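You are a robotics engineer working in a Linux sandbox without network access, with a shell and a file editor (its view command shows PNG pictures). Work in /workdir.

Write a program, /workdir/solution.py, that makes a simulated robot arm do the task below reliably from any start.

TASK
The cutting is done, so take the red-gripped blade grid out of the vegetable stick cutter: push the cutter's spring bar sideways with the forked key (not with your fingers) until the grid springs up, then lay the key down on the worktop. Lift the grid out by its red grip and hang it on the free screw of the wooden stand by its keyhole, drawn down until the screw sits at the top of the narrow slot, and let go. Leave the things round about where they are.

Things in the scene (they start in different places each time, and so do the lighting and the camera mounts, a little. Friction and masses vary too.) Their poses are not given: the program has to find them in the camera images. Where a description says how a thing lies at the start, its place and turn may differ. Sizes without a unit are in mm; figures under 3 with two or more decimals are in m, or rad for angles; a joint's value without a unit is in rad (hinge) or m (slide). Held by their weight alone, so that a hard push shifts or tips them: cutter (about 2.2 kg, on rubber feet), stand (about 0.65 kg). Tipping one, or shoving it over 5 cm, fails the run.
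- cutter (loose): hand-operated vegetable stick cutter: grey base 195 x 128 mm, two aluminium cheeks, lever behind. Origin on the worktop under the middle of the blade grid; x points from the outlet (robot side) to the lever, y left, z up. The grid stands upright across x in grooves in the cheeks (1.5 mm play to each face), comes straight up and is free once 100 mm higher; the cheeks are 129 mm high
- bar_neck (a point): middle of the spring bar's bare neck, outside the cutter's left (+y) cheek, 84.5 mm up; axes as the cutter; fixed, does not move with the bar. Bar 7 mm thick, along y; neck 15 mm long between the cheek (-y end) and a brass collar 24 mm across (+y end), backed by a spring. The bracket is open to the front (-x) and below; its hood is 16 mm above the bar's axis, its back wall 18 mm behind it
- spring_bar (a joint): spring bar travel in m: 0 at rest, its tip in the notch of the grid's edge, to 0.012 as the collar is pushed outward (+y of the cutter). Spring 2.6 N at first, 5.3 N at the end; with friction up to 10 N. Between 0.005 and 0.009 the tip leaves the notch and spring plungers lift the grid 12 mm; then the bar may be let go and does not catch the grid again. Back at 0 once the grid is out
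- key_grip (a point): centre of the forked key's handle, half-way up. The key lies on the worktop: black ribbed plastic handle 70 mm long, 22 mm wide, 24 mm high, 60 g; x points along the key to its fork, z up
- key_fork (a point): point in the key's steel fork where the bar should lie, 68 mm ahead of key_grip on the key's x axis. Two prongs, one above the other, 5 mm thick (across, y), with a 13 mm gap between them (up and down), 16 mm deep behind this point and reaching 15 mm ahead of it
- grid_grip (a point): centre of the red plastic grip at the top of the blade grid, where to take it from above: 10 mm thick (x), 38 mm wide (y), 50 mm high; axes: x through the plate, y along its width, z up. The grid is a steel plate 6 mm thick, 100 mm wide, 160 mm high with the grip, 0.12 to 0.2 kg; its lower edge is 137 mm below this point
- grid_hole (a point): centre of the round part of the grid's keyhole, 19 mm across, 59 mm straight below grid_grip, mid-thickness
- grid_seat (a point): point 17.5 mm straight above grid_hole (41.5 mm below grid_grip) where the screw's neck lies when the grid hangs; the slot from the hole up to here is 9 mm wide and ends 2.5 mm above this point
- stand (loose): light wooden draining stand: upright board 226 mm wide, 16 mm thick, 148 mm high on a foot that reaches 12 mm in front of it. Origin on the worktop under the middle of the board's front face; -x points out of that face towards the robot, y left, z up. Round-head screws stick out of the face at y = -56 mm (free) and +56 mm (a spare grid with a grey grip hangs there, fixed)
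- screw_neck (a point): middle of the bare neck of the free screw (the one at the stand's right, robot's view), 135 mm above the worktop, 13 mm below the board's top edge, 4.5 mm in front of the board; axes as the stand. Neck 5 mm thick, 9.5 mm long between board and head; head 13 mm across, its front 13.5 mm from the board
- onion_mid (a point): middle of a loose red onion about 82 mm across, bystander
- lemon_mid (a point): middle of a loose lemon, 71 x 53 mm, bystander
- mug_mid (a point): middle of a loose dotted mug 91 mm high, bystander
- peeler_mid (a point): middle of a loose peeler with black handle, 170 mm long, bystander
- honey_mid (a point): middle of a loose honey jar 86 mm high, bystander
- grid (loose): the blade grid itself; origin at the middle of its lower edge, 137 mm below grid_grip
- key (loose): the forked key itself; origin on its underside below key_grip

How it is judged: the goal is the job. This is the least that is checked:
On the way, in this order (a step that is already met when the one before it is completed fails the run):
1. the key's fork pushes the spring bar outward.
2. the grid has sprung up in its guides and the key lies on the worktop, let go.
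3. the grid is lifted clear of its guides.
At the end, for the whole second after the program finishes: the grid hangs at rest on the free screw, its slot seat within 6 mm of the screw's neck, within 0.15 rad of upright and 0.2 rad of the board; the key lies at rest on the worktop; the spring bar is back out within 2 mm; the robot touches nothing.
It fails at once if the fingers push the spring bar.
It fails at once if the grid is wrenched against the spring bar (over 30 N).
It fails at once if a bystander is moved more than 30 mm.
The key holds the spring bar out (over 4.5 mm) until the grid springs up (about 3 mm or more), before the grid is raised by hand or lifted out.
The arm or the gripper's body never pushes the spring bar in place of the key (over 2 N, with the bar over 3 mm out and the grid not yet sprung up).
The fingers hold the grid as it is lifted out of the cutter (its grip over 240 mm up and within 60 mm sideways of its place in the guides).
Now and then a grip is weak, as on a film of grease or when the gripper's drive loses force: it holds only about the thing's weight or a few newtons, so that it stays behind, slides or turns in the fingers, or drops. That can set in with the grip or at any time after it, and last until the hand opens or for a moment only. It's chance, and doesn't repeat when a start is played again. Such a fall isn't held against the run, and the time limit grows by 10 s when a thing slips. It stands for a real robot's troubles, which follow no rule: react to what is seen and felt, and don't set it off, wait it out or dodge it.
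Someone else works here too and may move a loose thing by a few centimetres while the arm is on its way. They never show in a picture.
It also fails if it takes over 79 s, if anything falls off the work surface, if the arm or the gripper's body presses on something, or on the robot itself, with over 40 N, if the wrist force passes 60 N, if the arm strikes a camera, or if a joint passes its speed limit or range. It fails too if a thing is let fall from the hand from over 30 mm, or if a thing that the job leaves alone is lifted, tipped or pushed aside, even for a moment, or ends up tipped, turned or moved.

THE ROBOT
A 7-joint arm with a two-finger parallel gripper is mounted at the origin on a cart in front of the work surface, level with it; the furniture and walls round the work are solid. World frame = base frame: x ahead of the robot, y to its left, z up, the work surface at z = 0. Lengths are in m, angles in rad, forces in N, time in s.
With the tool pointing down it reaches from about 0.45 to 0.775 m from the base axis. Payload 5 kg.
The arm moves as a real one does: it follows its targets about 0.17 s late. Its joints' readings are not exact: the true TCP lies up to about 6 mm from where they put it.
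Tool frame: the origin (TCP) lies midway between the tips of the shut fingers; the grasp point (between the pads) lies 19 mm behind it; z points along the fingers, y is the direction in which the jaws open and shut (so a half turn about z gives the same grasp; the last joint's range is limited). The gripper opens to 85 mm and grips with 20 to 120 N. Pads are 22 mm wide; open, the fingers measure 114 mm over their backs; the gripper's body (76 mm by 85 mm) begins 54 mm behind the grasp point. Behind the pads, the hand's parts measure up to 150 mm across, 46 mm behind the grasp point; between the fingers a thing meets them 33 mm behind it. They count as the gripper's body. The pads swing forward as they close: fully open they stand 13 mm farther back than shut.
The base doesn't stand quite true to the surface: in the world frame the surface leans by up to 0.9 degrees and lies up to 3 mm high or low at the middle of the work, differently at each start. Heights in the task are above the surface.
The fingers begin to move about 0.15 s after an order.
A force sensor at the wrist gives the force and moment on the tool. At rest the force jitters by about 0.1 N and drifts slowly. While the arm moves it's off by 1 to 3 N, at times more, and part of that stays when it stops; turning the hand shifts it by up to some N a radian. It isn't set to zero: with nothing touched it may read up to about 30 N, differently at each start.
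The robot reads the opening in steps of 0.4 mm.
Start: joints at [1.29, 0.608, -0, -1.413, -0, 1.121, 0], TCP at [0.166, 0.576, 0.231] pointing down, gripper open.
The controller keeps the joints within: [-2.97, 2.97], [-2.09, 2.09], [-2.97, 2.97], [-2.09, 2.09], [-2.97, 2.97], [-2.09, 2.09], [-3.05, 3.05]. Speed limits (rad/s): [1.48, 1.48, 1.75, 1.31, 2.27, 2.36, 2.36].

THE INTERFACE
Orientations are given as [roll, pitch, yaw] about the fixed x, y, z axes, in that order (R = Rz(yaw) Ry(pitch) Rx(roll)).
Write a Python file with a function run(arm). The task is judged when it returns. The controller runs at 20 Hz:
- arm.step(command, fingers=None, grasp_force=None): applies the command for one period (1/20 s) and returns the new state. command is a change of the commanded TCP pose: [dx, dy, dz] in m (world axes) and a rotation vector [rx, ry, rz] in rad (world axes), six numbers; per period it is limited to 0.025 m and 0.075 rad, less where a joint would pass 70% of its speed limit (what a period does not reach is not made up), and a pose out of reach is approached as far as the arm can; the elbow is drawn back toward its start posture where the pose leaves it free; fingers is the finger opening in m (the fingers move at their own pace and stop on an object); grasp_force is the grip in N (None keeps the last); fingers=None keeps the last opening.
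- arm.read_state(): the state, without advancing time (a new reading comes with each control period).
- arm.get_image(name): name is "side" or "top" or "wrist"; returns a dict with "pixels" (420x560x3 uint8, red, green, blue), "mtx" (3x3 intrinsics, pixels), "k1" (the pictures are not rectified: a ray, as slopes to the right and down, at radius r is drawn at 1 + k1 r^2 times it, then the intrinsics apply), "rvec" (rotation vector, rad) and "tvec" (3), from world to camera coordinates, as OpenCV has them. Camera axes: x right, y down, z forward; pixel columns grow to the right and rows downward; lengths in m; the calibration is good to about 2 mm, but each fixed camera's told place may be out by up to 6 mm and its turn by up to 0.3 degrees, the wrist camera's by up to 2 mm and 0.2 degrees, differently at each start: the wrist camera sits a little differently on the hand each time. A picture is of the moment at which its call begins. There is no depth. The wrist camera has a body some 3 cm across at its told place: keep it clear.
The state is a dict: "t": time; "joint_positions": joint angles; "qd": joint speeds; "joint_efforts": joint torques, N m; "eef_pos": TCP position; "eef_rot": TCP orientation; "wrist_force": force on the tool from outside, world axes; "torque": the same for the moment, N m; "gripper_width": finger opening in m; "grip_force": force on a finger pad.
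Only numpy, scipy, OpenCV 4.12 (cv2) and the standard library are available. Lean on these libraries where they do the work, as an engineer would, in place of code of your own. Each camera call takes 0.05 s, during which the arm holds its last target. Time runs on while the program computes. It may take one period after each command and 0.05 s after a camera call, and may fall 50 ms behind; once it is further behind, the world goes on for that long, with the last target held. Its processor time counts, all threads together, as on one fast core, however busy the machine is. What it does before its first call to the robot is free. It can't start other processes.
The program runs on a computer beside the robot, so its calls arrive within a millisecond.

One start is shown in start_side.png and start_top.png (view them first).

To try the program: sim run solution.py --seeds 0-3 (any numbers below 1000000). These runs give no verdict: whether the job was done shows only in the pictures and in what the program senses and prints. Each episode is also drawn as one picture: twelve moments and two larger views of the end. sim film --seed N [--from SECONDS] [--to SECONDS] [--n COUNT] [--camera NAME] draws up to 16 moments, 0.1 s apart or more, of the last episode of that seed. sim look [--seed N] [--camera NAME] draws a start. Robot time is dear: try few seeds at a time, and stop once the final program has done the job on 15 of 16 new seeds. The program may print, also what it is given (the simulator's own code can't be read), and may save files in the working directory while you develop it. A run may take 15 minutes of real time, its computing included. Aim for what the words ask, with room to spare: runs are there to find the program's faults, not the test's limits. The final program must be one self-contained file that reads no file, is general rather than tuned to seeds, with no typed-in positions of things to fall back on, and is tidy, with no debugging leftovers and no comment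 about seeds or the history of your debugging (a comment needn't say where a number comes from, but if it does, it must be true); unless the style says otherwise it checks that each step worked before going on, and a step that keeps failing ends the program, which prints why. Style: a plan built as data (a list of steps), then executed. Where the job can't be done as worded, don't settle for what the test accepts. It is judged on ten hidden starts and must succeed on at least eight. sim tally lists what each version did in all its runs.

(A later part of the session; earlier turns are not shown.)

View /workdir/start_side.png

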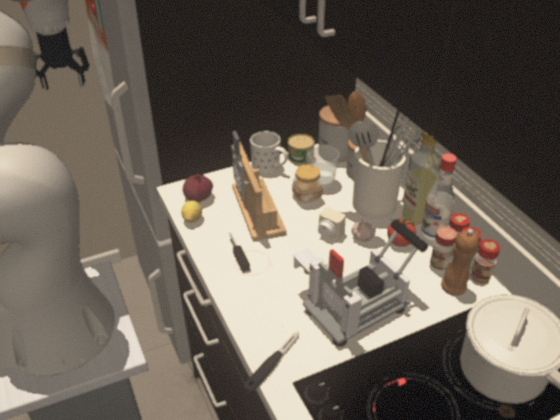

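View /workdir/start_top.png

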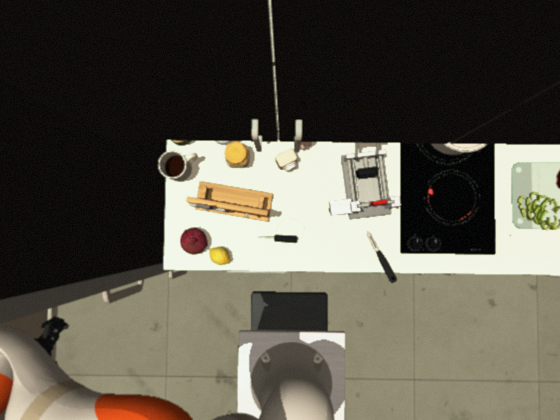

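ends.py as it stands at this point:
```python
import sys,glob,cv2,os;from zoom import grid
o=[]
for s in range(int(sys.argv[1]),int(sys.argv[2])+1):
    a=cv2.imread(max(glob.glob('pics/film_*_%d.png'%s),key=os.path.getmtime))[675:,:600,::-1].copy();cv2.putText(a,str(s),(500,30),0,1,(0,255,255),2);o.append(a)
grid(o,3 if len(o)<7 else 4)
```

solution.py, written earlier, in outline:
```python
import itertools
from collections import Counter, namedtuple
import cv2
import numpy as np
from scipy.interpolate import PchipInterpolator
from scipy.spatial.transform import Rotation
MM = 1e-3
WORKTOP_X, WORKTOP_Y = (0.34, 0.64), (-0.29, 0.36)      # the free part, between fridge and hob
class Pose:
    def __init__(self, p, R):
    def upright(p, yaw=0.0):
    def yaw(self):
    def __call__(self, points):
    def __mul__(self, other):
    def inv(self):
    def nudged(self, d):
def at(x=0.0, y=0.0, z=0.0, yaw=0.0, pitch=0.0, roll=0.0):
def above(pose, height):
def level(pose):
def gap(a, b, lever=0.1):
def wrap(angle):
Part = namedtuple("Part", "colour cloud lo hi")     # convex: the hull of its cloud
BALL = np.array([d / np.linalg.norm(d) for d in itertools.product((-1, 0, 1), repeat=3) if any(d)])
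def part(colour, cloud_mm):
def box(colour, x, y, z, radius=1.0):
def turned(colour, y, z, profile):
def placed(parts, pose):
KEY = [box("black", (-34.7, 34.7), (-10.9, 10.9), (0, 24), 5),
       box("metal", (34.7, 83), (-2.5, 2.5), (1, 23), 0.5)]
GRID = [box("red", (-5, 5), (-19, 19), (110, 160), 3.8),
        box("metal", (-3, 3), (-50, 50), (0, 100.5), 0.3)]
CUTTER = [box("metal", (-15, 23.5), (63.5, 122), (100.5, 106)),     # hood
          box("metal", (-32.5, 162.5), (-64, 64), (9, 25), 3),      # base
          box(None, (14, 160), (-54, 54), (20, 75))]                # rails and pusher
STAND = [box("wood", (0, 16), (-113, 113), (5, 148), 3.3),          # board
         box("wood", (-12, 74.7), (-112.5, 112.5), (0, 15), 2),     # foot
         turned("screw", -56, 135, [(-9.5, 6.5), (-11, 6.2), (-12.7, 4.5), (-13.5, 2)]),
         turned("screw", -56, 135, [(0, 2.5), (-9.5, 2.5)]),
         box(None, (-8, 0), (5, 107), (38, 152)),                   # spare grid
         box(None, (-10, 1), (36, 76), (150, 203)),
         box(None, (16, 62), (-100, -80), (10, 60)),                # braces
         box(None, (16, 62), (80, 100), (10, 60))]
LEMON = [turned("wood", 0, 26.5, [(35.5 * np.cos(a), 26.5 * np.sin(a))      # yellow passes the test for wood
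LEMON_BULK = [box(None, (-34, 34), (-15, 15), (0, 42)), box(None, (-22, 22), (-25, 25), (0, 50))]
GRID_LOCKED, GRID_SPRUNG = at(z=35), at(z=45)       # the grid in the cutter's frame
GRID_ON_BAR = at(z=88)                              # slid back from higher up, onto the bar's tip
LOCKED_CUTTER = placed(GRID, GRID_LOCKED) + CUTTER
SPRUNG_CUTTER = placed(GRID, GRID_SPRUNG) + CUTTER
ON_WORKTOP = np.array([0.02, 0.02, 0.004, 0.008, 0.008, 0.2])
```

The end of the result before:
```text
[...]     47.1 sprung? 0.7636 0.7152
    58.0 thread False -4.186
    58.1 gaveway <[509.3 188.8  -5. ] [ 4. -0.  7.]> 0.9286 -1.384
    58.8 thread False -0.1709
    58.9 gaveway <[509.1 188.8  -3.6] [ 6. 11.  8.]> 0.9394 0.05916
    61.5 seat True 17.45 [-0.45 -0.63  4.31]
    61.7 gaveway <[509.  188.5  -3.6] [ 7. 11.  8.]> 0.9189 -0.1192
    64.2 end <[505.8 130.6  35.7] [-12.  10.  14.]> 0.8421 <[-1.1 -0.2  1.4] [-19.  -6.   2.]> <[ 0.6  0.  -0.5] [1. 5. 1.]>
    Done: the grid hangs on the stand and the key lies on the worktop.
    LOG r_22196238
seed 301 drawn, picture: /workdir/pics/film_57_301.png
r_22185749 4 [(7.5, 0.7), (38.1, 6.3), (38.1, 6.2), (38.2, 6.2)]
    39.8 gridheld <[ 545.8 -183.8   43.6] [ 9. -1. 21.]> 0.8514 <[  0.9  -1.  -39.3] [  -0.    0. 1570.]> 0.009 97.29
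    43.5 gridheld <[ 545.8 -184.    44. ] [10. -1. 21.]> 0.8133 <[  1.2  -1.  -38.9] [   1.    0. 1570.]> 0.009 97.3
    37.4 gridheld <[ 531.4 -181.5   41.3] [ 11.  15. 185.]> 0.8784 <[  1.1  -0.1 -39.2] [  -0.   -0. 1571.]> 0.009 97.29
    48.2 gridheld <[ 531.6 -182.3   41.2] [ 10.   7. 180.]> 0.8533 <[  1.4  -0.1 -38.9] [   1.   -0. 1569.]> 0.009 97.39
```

```bash
cd /workdir && md5sum solution.py; sim run solution.py --seeds 400-407 > out_400.txt; grep -v drawn out_400.txt | sed 's/(forces.*limit)//'; python3 ends.py 400 407
```

View /workdir/pics/a.png

```text
38324fc1c19a25a335729d87bcd26f9b  solution.py
seed 400: ran (66.58 s, 3.58 s of it while the program computed)
  peaks : {'wrist_N': 8.15, 'joint_speed': 0.59}
  printed:
    'push the spring bar with the key' failed, trying again: the grip on the key gave way
    'grip the grid' failed, trying again: the grip on the grid is weak
    Done: the grid hangs on the stand and the key lies on the worktop.
seed 401: ran (51.29 s, 2.89 s of it while the program computed)
  peaks : {'wrist_N': 5.76, 'joint_speed': 0.59}; upsets: ['key was moved 19 mm at 4.2 s']
  printed:
    Done: the grid hangs on the stand and the key lies on the worktop.
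seed 402: stopped at 5.97 s: the force at the wrist passed 60 N (5.97 s, 0.79 s of it while the program computed)
  peaks : {'wrist_N': 76.51, 'joint_speed': 0.6}; upsets: ['key was moved 20 mm at 2.9 s']
seed 403: ran (71.77 s, 4.17 s of it while the program computed)
  peaks : {'wrist_N': 8.47, 'joint_speed': 0.59}; upsets: ['key was moved 28 mm at 3.2 s']
  printed:
    'grip the key' failed, trying again: the grip on the key is weak
    'push the spring bar with the key' failed, trying again: the grip on the key gave way
    Done: the grid hangs on the stand and the key lies on the worktop.
seed 404: stopped at 5.23 s: the program stopped with an error, or used up its computing time (5.23 s, 0.73 s of it while the program computed)
  peaks : {'wrist_N': 3.02, 'joint_speed': 0.59}; upsets: ['key was moved 27 mm at 4.2 s']
  printed:
    Traceback (most recent call last):
      File "/workdir/solution.py", line 1162, in run
        step.action(job)
        ~~~~~~~~~~~^^^^^
      File "/workdir/solution.py", line 835, in reach_for_key
        self.survey("key", KEY, [self.over_key, lambda k: above(self.key_grasp(k)[0], 0.04)])
        ~~~~~~~~~~~^^^^^^^^^^^^^^^^^^^^^^^^^^^^^^^^^^^^^^^^^^^^^^^^^^^^^^^^^^^^^^^^^^^^^^^^^^
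      File "/workdir/solution.py", line 710, in survey
        seen, share = locate(parts, view, pose)
                      ~~~~~~^^^^^^^^^^^^^^^^^^^
      File "/workdir/solution.py", line 388, in locate
        return best_fit(parts, view, [guess, search_near(parts, view, guess, 0.055, 0.3)], ON_WORKTOP)
      File "/workdir/solution.py", line 375, in best_fit
        pose, (share,) = max((fit(parts, [view], start, spread, **options) for start in starts), key=lambda f: f[1])
                         ~~~^^^^^^^^^^^^^^^^^^^^^^^^^^^^^^^^^^^^^^^^^^^^^^^^^^^^^^^^^^^^^^^^^^^^^^^^^^^^^^^^^^^^^^^^
      File "/workdir/solution.py", line 375, in <genexpr>
        pose, (share,) = max((fit(parts, [view], start, spread, **options) for start in starts), key=lambda f: f[1])
                              ~~~^^^^^^^^^^^^^^^^^^^^^^^^^^^^^^^^^^^^^^^^^
      File "/workdir/solution.py", line 365, in fit
        change = np.linalg.solve(information, -(jacobian.T * weight) @ start)
    numpy.linalg.LinAlgError: Singular matrix
seed 405: ran (50.12 s, 3.07 s of it while the program computed)
  peaks : {'wrist_N': 5.16, 'joint_speed': 0.63}
  printed:
    Done: the grid hangs on the stand and the key lies on the worktop.
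seed 406: ran (48.33 s, 3.02 s of it while the program computed)
  peaks : {'wrist_N': 6.36, 'joint_speed': 0.59}
  printed:
    Done: the grid hangs on the stand and the key lies on the worktop.
seed 407: ran (48.04 s, 3.04 s of it while the program computed)
  peaks : {'wrist_N': 7.81, 'joint_speed': 0.58}
  printed:
    Done: the grid hangs on the stand and the key lies on the worktop.
8 run
```

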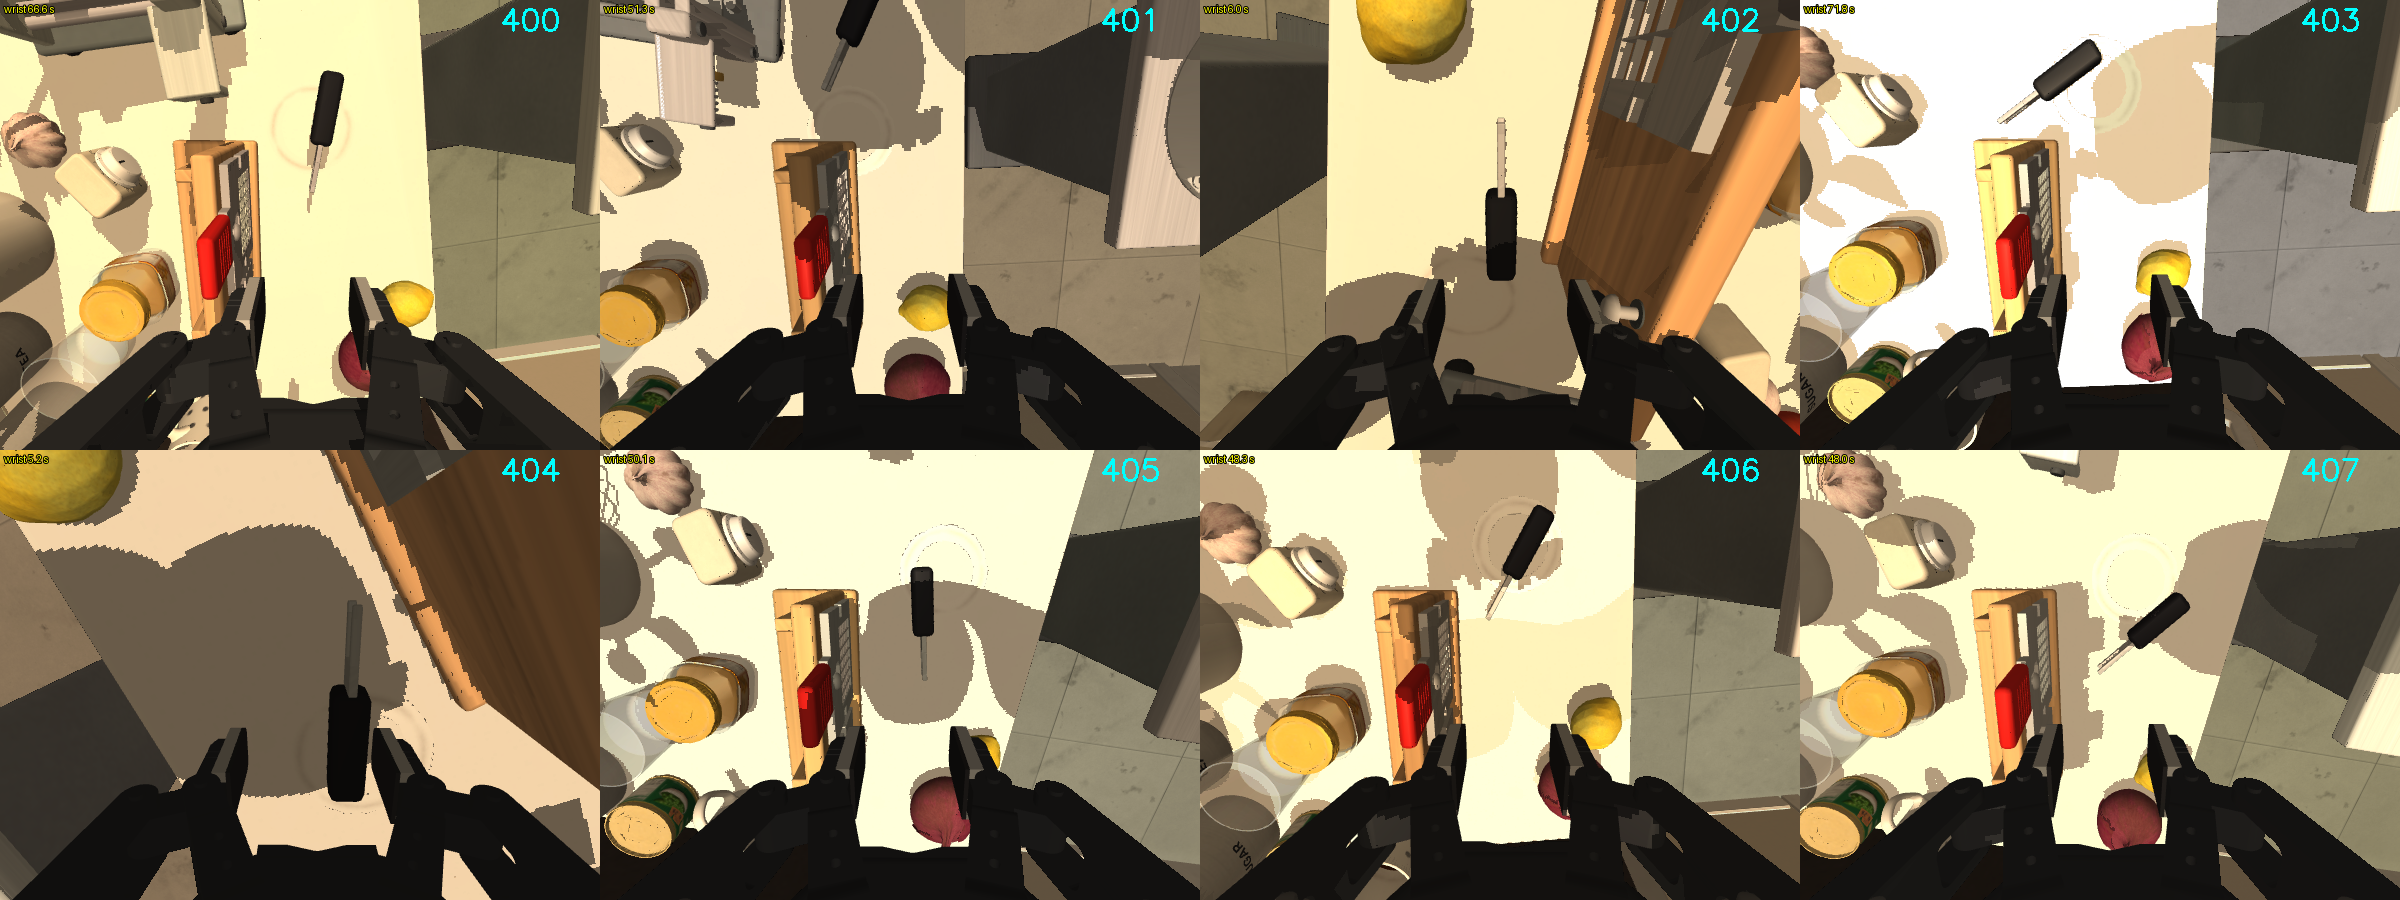

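```bash
cd /workdir && sim film --seed 402 --from 3 --to 6 --n 12 --camera wrist; (cat dev.py; echo 'del PLAN[4:]') > short.py; sim run short.py --seeds 402,404 > out.txt; cat out.txt; ls -t pics/part* | head -1
```

```text
picture: /workdir/pics/part_3_402.png
seed 402: stopped at 5.94 s: the force at the wrist passed 60 N (5.94 s, 0.76 s of it while the program computed)
  peaks (forces smoothed over 0.04 s; joint_speed as a share of its limit): {'wrist_N': 80.16, 'joint_speed': 0.6}; upsets: ['key was moved 20 mm at 2.9 s']
  printed:
    0.2 top cutter <[ 463.5 -121.5    0. ] [  0.   0. -92.]>
    0.5 top stand <[496.5 180.    0. ] [  0.   0. 100.]>
    0.5 top lemon <[381.5 216.5   0. ] [   0.    0. 1073.]>
    0.6 top key <[453.5  66.5   0. ] [   0.    0. 1845.]>
    4.0 refresh stand <[502.4 174.1  -1.6] [-4. -5. 90.]> 0.9318
    4.0 way <[462.3  80.   -0.3] [   0.    0. 1790.]> 1
    4.9 key1 <[462.2  80.4  -1. ] [  -0.    0. 1791.]> 0.9853
    LOG r_22224388
seed 404: ran (12.33 s, 0.98 s of it while the program computed)
  peaks (forces smoothed over 0.04 s; joint_speed as a share of its limit): {'wrist_N': 4.91, 'joint_speed': 0.59}; upsets: ['key was moved 27 mm at 4.2 s']
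  printed:
    0.2 top cutter <[ 553.  -206.5    0. ] [ 0.  0. 42.]>
    0.5 top stand <[506.5 138.    0. ] [  0.   0. 160.]>
    0.5 top lemon <[378.5 218.5   0. ] [  0.   0. 300.]>
    0.6 top key <[425.   51.5   0. ] [   0.    0. 1195.]>
    3.6 refresh stand <[510.9 133.3  -1.4] [  6.  -9. 146.]> 0.9128
    3.7 way <[428.1  47.1  -2.2] [   1.   -0. 1158.]> 0.9851
    3.8 key1 <[428.2  46.8  -3.3] [   2.   -0. 1157.]> 0.9851
    5.2 key1 <[446.4  25.   -3.3] [  -3.    0. 1154.]> 0.9907
    6.6 key1 <[447.1  27.6  -3. ] [  -2.   -0. 1157.]> 0.9565
    6.7 key <[446.   23.8  -1.6] [  -4.    0. 1155.]> [0.99 0.93] [-9.91  1.54  1.58  0.03]
    8.1 key1 <[446.   24.1  -2. ] [  -3.   -0. 1155.]> 1
    8.2 key <[445.8  23.7  -1.6] [  -3.   -0. 1155.]> [0.98 0.97 1.  ] [-11.62   1.43   1.59   0.  ]
    8.2 grasp <[-0.  0.  5.] [0. 0. 0.]> 0.01254
    10.1 keyheld <[447.7  23.2  -1.7] [  -4.   -1. 1156.]> 0.8013 <[ 0.3 -1.9 -5.1] [-1. -0.  0.]> 0.02138 23.83
    11.0 slip <[447.4  23.    2.3] [  -4.   14. 1152.]> 0.7949 <[-0.3  0.1 -0.9] [-0. 15. -4.]> 24 25 0.0195 102.6
    Done: the grid hangs on the stand and the key lies on the worktop.
    LOG r_22224796
seed 402 drawn, picture: /workdir/pics/film_67_402.png
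seed 404 drawn, picture: /workdir/pics/film_67_404.png
2 run
pics/part_3_402.png
```

View /workdir/pics/part_3_402.png

```bash
cd /workdir && cat > t9.py <<'EOF'
import sys,pickle
from dev import *
from dev import _f
L=pickle.load(open('d/%s.pkl'%sys.argv[1],'rb'))
for s in L['st']:
    if s['t']>3.5: print('%.2f'%s['t'],s['eef_pos']*1000,Rotation.from_matrix(Rotation.from_euler('xyz',s['eef_rot']).as_matrix()@TOOL_TO_HAND).as_euler('xyz'),s['wrist_force'],s['torque'])
EOF
python3 t9.py r_22224388; sim film --seed 402 --from 5.6 --to 5.95 --n 4 --camera side
```

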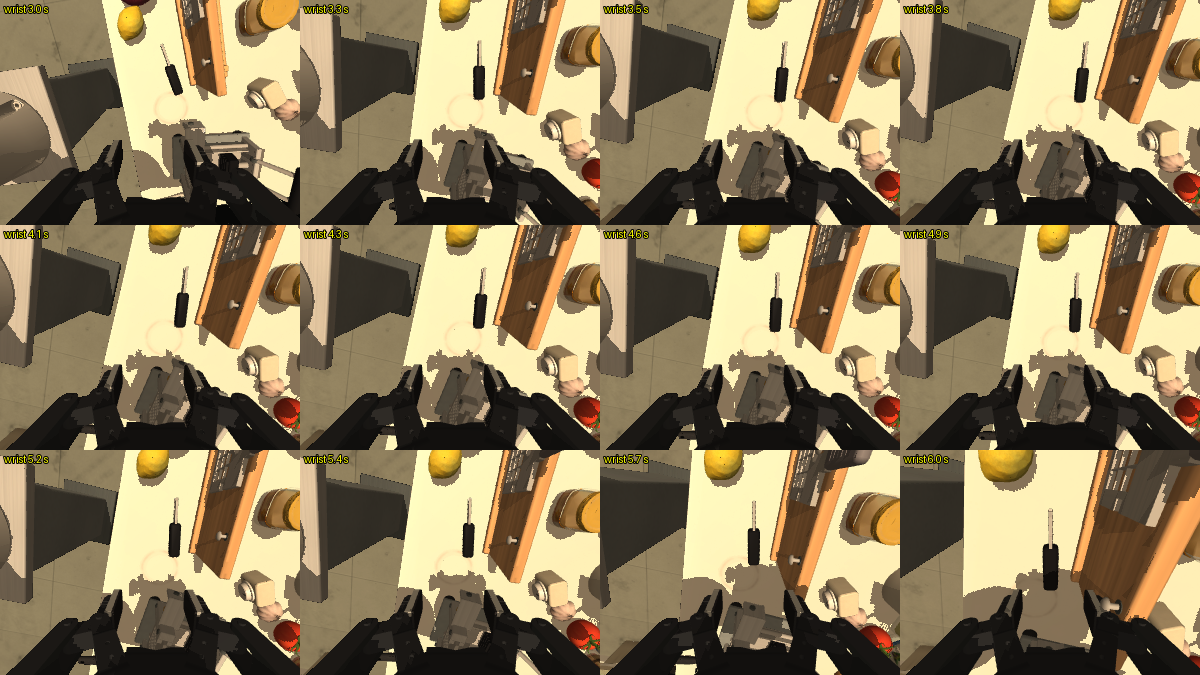

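```text
3.54 [409.39  38.69 215.69] [0.   0.   1.84] [ 4.71 -3.37  4.22] [0.04 0.08 0.02]
3.59 [409.4   38.62 215.4 ] [0.   0.   1.84] [ 4.67 -3.25  4.51] [0.07 0.09 0.01]
3.64 [409.41  38.57 215.23] [0.   0.   1.84] [ 4.57 -2.97  4.5 ] [0.04 0.09 0.03]
3.69 [409.42  38.53 215.12] [0.   0.   1.84] [ 4.72 -3.11  4.25] [0.03 0.06 0.  ]
3.74 [409.41  38.52 215.07] [ 0.   -0.    1.84] [ 4.67 -2.92  4.59] [0.04 0.08 0.02]
3.79 [409.42  38.52 215.05] [0.   0.   1.84] [ 4.68 -2.96  4.57] [0.05 0.08 0.01]
3.84 [409.43  38.53 215.03] [0.   0.   1.84] [ 4.6  -3.02  4.4 ] [0.05 0.08 0.01]
4.10 [409.42  38.56 215.  ] [ 0.   -0.    1.84] [ 4.44 -3.14  4.56] [0.05 0.09 0.03]
4.15 [409.5   38.81 214.99] [ 0.   -0.    1.84] [ 4.35 -3.3   4.56] [0.02 0.09 0.02]
4.20 [409.9   39.61 214.99] [0.   0.   1.84] [ 4.59 -3.64  4.78] [0.02 0.09 0.02]
4.25 [410.61  41.08 214.98] [ 0.   -0.    1.84] [ 4.9  -3.43  4.57] [0.03 0.1  0.03]
4.30 [411.53  42.98 214.96] [0.   0.   1.83] [ 4.59 -3.15  4.49] [0.02 0.08 0.02]
4.35 [412.56  45.22 214.93] [0.   0.   1.82] [ 3.92 -2.92  4.22] [0.03 0.1  0.03]
4.40 [413.7   47.62 214.9 ] [-0.    0.    1.81] [ 4.18 -2.78  4.34] [0.07 0.11 0.02]
4.45 [414.74  49.91 214.85] [-0.    0.    1.81] [ 4.65 -2.67  4.64] [0.05 0.07 0.03]
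4.50 [415.55  51.67 214.81] [-0.   0.   1.8] [ 4.79 -2.97  4.13] [0.09 0.07 0.03]
4.55 [416.05  52.82 214.77] [0.  0.  1.8] [ 4.65 -2.71  4.28] [0.06 0.08 0.02]
4.60 [416.38  53.54 214.76] [-0.   -0.    1.79] [ 4.8  -2.41  4.43] [0.06 0.09 0.04]
4.65 [416.57  53.95 214.76] [-0.    0.    1.79] [ 4.54 -2.65  4.23] [0.04 0.1  0.04]
4.70 [416.66  54.13 214.74] [0.   0.   1.79] [ 4.6  -2.66  4.21] [0.04 0.08 0.02]
4.75 [416.73  54.28 214.75] [0.   0.   1.79] [ 4.57 -2.74  4.19] [0.05 0.08 0.03]
4.80 [416.76  54.38 214.74] [-0.    0.    1.79] [ 4.62 -2.89  4.07] [0.03 0.11 0.01]
4.85 [416.8   54.42 214.75] [-0.    0.    1.79] [ 4.65 -3.03  4.1 ] [0.05 0.09 0.03]
5.06 [416.81  54.5  214.74] [0.   0.   1.79] [ 4.39 -3.15  4.21] [0.04 0.09 0.04]
5.11 [416.99  54.65 214.73] [0.   0.   1.79] [ 3.99 -3.86  4.19] [0.03 0.13 0.01]
5.16 [417.64  55.25 214.68] [-0.    0.    1.79] [ 3.55 -4.18  3.95] [0.01 0.11 0.02]
5.21 [418.9   56.43 214.54] [0.   0.01 1.79] [ 3.46 -3.74  4.76] [-0.01  0.11  0.03]
5.26 [420.94  58.4  214.23] [0.   0.01 1.79] [ 4.62 -4.16  5.17] [0.01 0.13 0.02]
5.31 [423.88  61.2  213.77] [0.   0.02 1.79] [ 4.21 -4.23  5.03] [0.03 0.13 0.01]
5.36 [427.73  64.9  213.04] [0.   0.04 1.79] [ 4.3  -3.83  4.61] [0.04 0.14 0.03]
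5.41 [432.35  69.36 211.86] [0.   0.05 1.79] [ 4.57 -3.48  4.94] [ 0.07  0.14 -0.  ]
5.46 [437.41  74.25 209.81] [0.   0.07 1.79] [ 4.37 -3.9   5.05] [0.12 0.11 0.01]
5.51 [442.36  79.13 206.27] [0.   0.08 1.79] [ 4.98 -2.7   6.72] [0.16 0.09 0.01]
5.56 [446.91  83.62 200.81] [0.   0.1  1.79] [ 5.85 -2.75  7.29] [0.19 0.1  0.01]
5.61 [450.81  87.52 193.13] [-0.    0.11  1.79] [ 5.58 -2.85  7.09] [0.22 0.1  0.02]
5.66 [453.94  90.67 183.11] [-0.    0.12  1.79] [ 5.3  -1.78  6.16] [0.21 0.09 0.01]
5.71 [456.22  92.98 170.81] [-0.    0.13  1.79] [ 3.82 -2.    3.62] [0.24 0.1  0.  ]
5.76 [457.65  94.4  156.56] [-0.    0.13  1.79] [ 4.42 -2.79  4.78] [0.23 0.11 0.01]
5.81 [458.6   95.33 141.13] [-0.    0.14  1.79] [ 3.73 -2.53  3.04] [0.21 0.11 0.02]
5.86 [459.18  95.85 124.98] [-0.    0.14  1.79] [ 4.06 -3.24  8.  ] [ 0.01 -0.08 -0.02]
5.91 [459.58  95.99 108.95] [-0.    0.14  1.79] [ 3.29 -5.12  3.62] [-0.03  0.02 -0.04]
picture: /workdir/pics/part_4_402.png
```

```bash
cd /workdir && python3 -c "
import cv2,numpy as np
for e in (1e-5,1e-4): print(e,cv2.Rodrigues(cv2.Rodrigues(np.array([e,0,0]))[0])[0].ravel())"
cat > lay.py <<'EOF'
import os,pickle,numpy as np
out={}
for r in sorted(os.listdir('d')):
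    if not r.startswith('r_'):continue
    try:L=pickle.load(open('d/'+r,'rb'))
    except Exception: continue
    w={d['tag'][4:]:d['pose'] for d in L['dbg'] if d['tag'].startswith('top ')}
    k=[d['pose'] for d in L['dbg'] if d['tag']=='key']
    if len(w)>=3 and 'key' in w:
        if k:w['moved']=k[0]
        out[tuple((w['cutter'][0][:2]*150).round())+tuple((w['stand'][0][:2]*100).round())]=w
    for d in L['dbg']:
        if d['tag']=='way': im,st=d['im'],d['st']
pickle.dump((list(out.values()),im,st),open('lay.pkl','wb'))
from solution import *
np.set_printoptions(precision=0,suppress=True)
for w in out.values():
    s,k,c=(Pose(*w[n]) for n in('stand','key','cutter'));m=Pose(*w.get('moved',w['key']))
    print(k.p[:2]*1e3,'%.2f'%k.yaw,s.inv()(k.p)[:2]*1e3,(m.p-k.p)[:2]*1e3,s.inv()(m.p)[:2]*1e3,c.p[:2]*1e3)
EOF
python3 lay.py
```

```text
1e-05 [0. 0. 0.]
0.0001 [9.99999997e-05 0.00000000e+00 0.00000000e+00]
[452. -53.] 0.81 [ -24. -246.] [-7. -5.] [ -29. -252.] [ 539. -200.]
[469. -30.] 1.65 [ -64. -145.] [-17.  22.] [ -81. -123.] [ 534. -170.]
[427.  75.] 1.32 [-102.   -5.] [  2. -13.] [-100.  -18.] [ 559. -192.]
[424.   9.] 1.19 [-113. -160.] [ 3. -7.] [-110. -167.] [ 525. -128.]
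[447.  64.] 1.52 [ -62. -101.] [ 10. -17.] [ -50. -116.] [ 569. -205.]
[449.  27.] 1.39 [ -67. -129.] [-1. -4.] [ -68. -133.] [ 562. -146.]
[458. -93.] 1.20 [   2. -242.] [ 6. 11.] [   7. -230.] [ 549. -190.]
[420. -45.] 1.06 [ -72. -194.] [-2.  0.] [ -74. -194.] [ 514. -163.]
[457. -28.] 1.39 [ -74. -192.] [ -7. -10.] [ -81. -201.] [ 524. -130.]
[404.  80.] 0.81 [-109.   19.] [ 6. -6.] [-104.   13.] [ 534. -221.]
[455. -61.] 1.26 [ -33. -249.] [ 4. -3.] [ -30. -253.] [ 555. -165.]
[429.  64.] 1.13 [-91. -80.] [ 3. -0.] [-88. -81.] [ 465. -170.]
[434. -12.] 1.06 [ -82. -157.] [16. 16.] [ -67. -140.] [ 490. -143.]
[439. -33.] 0.87 [ -47. -248.] [-7. 12.] [ -54. -237.] [ 524. -160.]
[442.   7.] 1.65 [ -63. -111.] [16.  0.] [ -47. -108.] [ 534. -165.]
[432.   7.] 1.26 [ -74. -192.] [ -3. -15.] [ -77. -207.] [ 517. -171.]
[427. -48.] 1.65 [-100. -195.] [0. 2.] [-100. -193.] [ 557. -186.]
[450. -32.] 0.55 [ -37. -211.] [  3. -28.] [ -31. -238.] [ 510. -218.]
[415.  95.] 0.74 [-114.  -32.] [26.  7.] [-87. -28.] [ 525. -140.]
[452.  94.] 1.78 [-61. -21.] [ -8. -24.] [-71. -45.] [ 548. -188.]
[430.   3.] 1.26 [ -80. -130.] [-7. -4.] [ -87. -133.] [ 569. -232.]
[460. -81.] 1.13 [-103. -292.] [-7. 20.] [-106. -271.] [ 539. -162.]
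[455.  27.] 1.26 [ -86. -148.] [20.  4.] [ -66. -145.] [ 514. -168.]
[437.  82.] 1.13 [-97. -58.] [-12.  -9.] [-109.  -68.] [ 525. -185.]
[454. -10.] 1.32 [ -63. -187.] [-9. -2.] [ -72. -191.] [ 504. -138.]
[474. -25.] 1.13 [-107. -203.] [-45.  11.] [-149. -183.] [ 557. -183.]
[452. -27.] 0.81 [ -56. -207.] [23. 17.] [ -33. -191.] [ 534. -186.]
[454.  67.] 1.84 [ -54. -109.] [0. 0.] [ -54. -109.] [ 464. -121.]
[425.  52.] 1.19 [-94. -72.] [ 21. -28.] [ -78. -103.] [ 553. -206.]
```

```bash
cd /workdir && cat > mc.py <<'EOF'
import pickle,time
from solution import *
import solution as S
W,im,st=pickle.load(open('lay.pkl','rb'))
class A:
    read_state=staticmethod(lambda:st);get_image=staticmethod(lambda n:im)
j=Job(A);rng=np.random.default_rng(0)
def cases(n):
    for w in W:
        for i in range(n):
            j.where={k:Pose(*w[k]) for k in('stand','key','cutter')};j.where['lemon']=Pose(*w['lemon']) if 'lemon' in w else at(385,220)
            a=rng.uniform(0,6.28);r=rng.uniform(.015,.035);k=j.where['key'];k=Pose.upright(k.p+[r*np.cos(a),r*np.sin(a),0],k.yaw+rng.uniform(-.15,.15))
            pts=k([(x*MM,0,.01) for x in range(-30,84,8)])
            if min(distance(p,j.where[n],pts).min() for n,p in OBSTACLES)<.012: continue
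            j.where['key']=k;yield k
if __name__=='__main__':
  def near(p):return max(NEAREST_WRIST-np.linalg.norm(wrist_from_shoulder(p)),0)
  R=[]
  for k in cases(12):
    if j.clearance(j.key_grasp(k)[0])>.008:R.append((9,9,9));continue
    b=[-9,-9,-9]
    for ah in(-20,-10,0,8,16,24):
     for pi in steps(.35,.07):
      for s in(-1,1):
       for asd,ro in[(0,0),(7,0),(13,0),(13,.08),(13,.16),(13,.22)]:
        g=at(ah,0,5+11*abs(pi),pitch=pi);h=k*at(0,s*asd,11*ro,roll=-s*ro)*g
        if near(h)>.002:continue
        c=j.clearance(in_reach(h))*1e3;b[2]=max(b[2],c)
        if -10<=ah<=16 and abs(pi)<.22 and ro<.2:
            b[1]=max(b[1],c)
            if near(j.where['cutter']*BEFORE_BAR*FORK.inv()*g)<.003:b[0]=max(b[0],c)
    R.append(b);print(np.round(b),np.round(j.where['stand'].inv()(k.p)*1e3),np.round(j.where['cutter'].inv()(k.p)*1e3),np.round(k.p*1e3))
  R=np.array(R);print(len(R),(R<3).mean(0),(R<0).mean(0))
EOF
python3 mc.py
```

```text
[14. 14. 15.] [ -50. -158.    0.] [-46. 129.   0.] [484. -42.   0.]
[6. 7. 8.] [ -37. -130.    0.] [-33. 157.   0.] [496. -14.   0.]
[10. 10. 20.] [ -59. -164.    0.] [-56. 123.   0.] [474. -49.   0.]
[ 7. 10. 11.] [ -42. -129.    0.] [-39. 158.   0.] [490. -13.   0.]
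[ 6.  8. 24.] [ -49. -120.    0.] [-144.  230.    0.] [457.  43.   0.]
[1. 1. 6.] [-40. -97.   0.] [-135.  254.    0.] [469.  65.   0.]
[4. 4. 9.] [ -45. -105.    0.] [-140.  246.    0.] [463.  57.   0.]
[3. 3. 3.] [-42. -90.   0.] [-137.  261.    0.] [468.  72.   0.]
[ 3.  5. 19.] [ -41. -116.    0.] [-136.  235.    0.] [465.  46.   0.]
[2. 2. 7.] [-41. -99.   0.] [-136.  252.    0.] [468.  63.   0.]
[ 0.  4. 20.] [ -37. -119.    0.] [-131.  232.    0.] [469.  42.   0.]
[-8. -8.  4.] [ -29. -105.    0.] [-124.  245.    0.] [479.  55.   0.]
[ 7. 10. 22.] [ -46. -116.    0.] [-106.  175.    0.] [471.  37.   0.]
[ 9. 13. 18.] [  16. -234.    0.] [-59. 114.   0.] [473. -86.   0.]
[ 5.  6. 15.] [  23. -226.    0.] [-51. 120.   0.] [480. -79.   0.]
[ 1.  5. 18.] [  14. -210.    0.] [-56. 138.   0.] [472. -62.   0.]
[11. 14. 18.] [ -77. -224.    0.] [-82. 107.   0.] [412. -75.   0.]
[14. 15. 20.] [ -70. -225.    0.] [-76. 103.   0.] [419. -77.   0.]
[ 7. 14. 24.] [ -78. -225.    0.] [-83. 107.   0.] [411. -75.   0.]
[-5.  7. 17.] [ -57. -211.    0.] [-59. 113.   0.] [433. -65.   0.]
[-4. -1.  9.] [ -50. -204.    0.] [-50. 118.   0.] [441. -58.   0.]
[ 7.  8. 14.] [ -76. -214.    0.] [-78. 116.   0.] [414. -65.   0.]
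[ 4.  4. 10.] [ -49. -205.    0.] [-55.  82.   0.] [483. -40.   0.]
[4. 4. 6.] [ -54. -210.    0.] [-59.  77.   0.] [478. -45.   0.]
[16. 16. 23.] [-92.   6.   0.] [-125.  283.    0.] [421.  67.   0.]
[15. 15. 23.] [ -88. -189.    0.] [-82.  86.   0.] [426. -43.   0.]
[-0. -0.  6.] [ -24. -235.    0.] [-38. 148.   0.] [462. -21.   0.]
[-2. -2.  8.] [ -20. -234.    0.] [-33. 148.   0.] [466. -20.   0.]
[-1.  5. 10.] [ -21. -271.    0.] [-43. 112.   0.] [462. -57.   0.]
[-2. -2.  8.] [ -39. -105.    0.] [-88. 164.   0.] [466.   8.   0.]
[-7. -7.  4.] [ -30. -112.    0.] [-79. 157.   0.] [474.   1.   0.]
[ 6.  6. 11.] [-58. -91.   0.] [-106.  179.    0.] [450.  26.   0.]
[ 6.  6. 12.] [-55. -98.   0.] [-104.  172.    0.] [451.  18.   0.]
[ 5.  5. 11.] [-55. -94.   0.] [-103.  176.    0.] [452.  22.   0.]
[ 8.  8. 11.] [-51.  -8.   0.] [-130.  279.    0.] [461. 107.   0.]
[5. 5. 5.] [-42. -48.   0.] [-114.  242.    0.] [472.  68.   0.]
[ 6.  6. 11.] [-49.  -6.   0.] [-130.  282.    0.] [463. 110.   0.]
[7. 7. 8.] [-46. -45.   0.] [-118.  244.    0.] [468.  71.   0.]
[2. 2. 6.] [-49.  10.   0.] [-132.  297.    0.] [462. 125.   0.]
[-3. -3.  0.] [-34. -31.   0.] [-109.  260.    0.] [480.  85.   0.]
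[-6. -6. -2.] [-33. -34.   0.] [-108.  258.    0.] [480.  82.   0.]
[-4. -1.  4.] [ -71. -300.    0.] [-52.  74.   0.] [493. -83.   0.]
[ 7.  9. 13.] [ -85. -304.    0.] [-64.  67.   0.] [481. -90.   0.]
[-5. -5.  0.] [ -36. -206.    0.] [-37. 104.   0.] [478. -31.   0.]
[ 6.  6. 14.] [ -67. -211.    0.] [-67.  99.   0.] [447. -33.   0.]
[-4. -4. -1.] [ -45. -212.    0.] [-45.  98.   0.] [469. -36.   0.]
[-5. -5.  1.] [ -36. -204.    0.] [-36. 105.   0.] [479. -30.   0.]
[ 9.  9. 17.] [ -73. -218.    0.] [-73.  92.   0.] [440. -39.   0.]
[ 8.  8. 17.] [ -41. -200.    0.] [-33. 177.   0.] [467. -19.   0.]
[5. 5. 9.] [ -31. -218.    0.] [-27. 157.   0.] [477. -37.   0.]
[-4.  2.  5.] [ -42. -138.    0.] [-10. 159.   0.] [468.  38.   0.]
[ 1.  8. 12.] [-59. -78.   0.] [-38. 215.   0.] [446.  96.   0.]
[-7. -7. -4.] [ -28. -108.    0.] [ -2. 192.   0.] [480.  70.   0.]
[-5. -5. -2.] [ -33. -100.    0.] [ -8. 199.   0.] [473.  77.   0.]
[ 4. 13. 20.] [-64. -97.   0.] [-39. 196.   0.] [442.  77.   0.]
[-1.  5.  6.] [ -44. -127.    0.] [-14. 171.   0.] [466.  50.   0.]
330 [0.07575758 0.05757576 0.02424242] [0.05454545 0.04242424 0.01212121]
```

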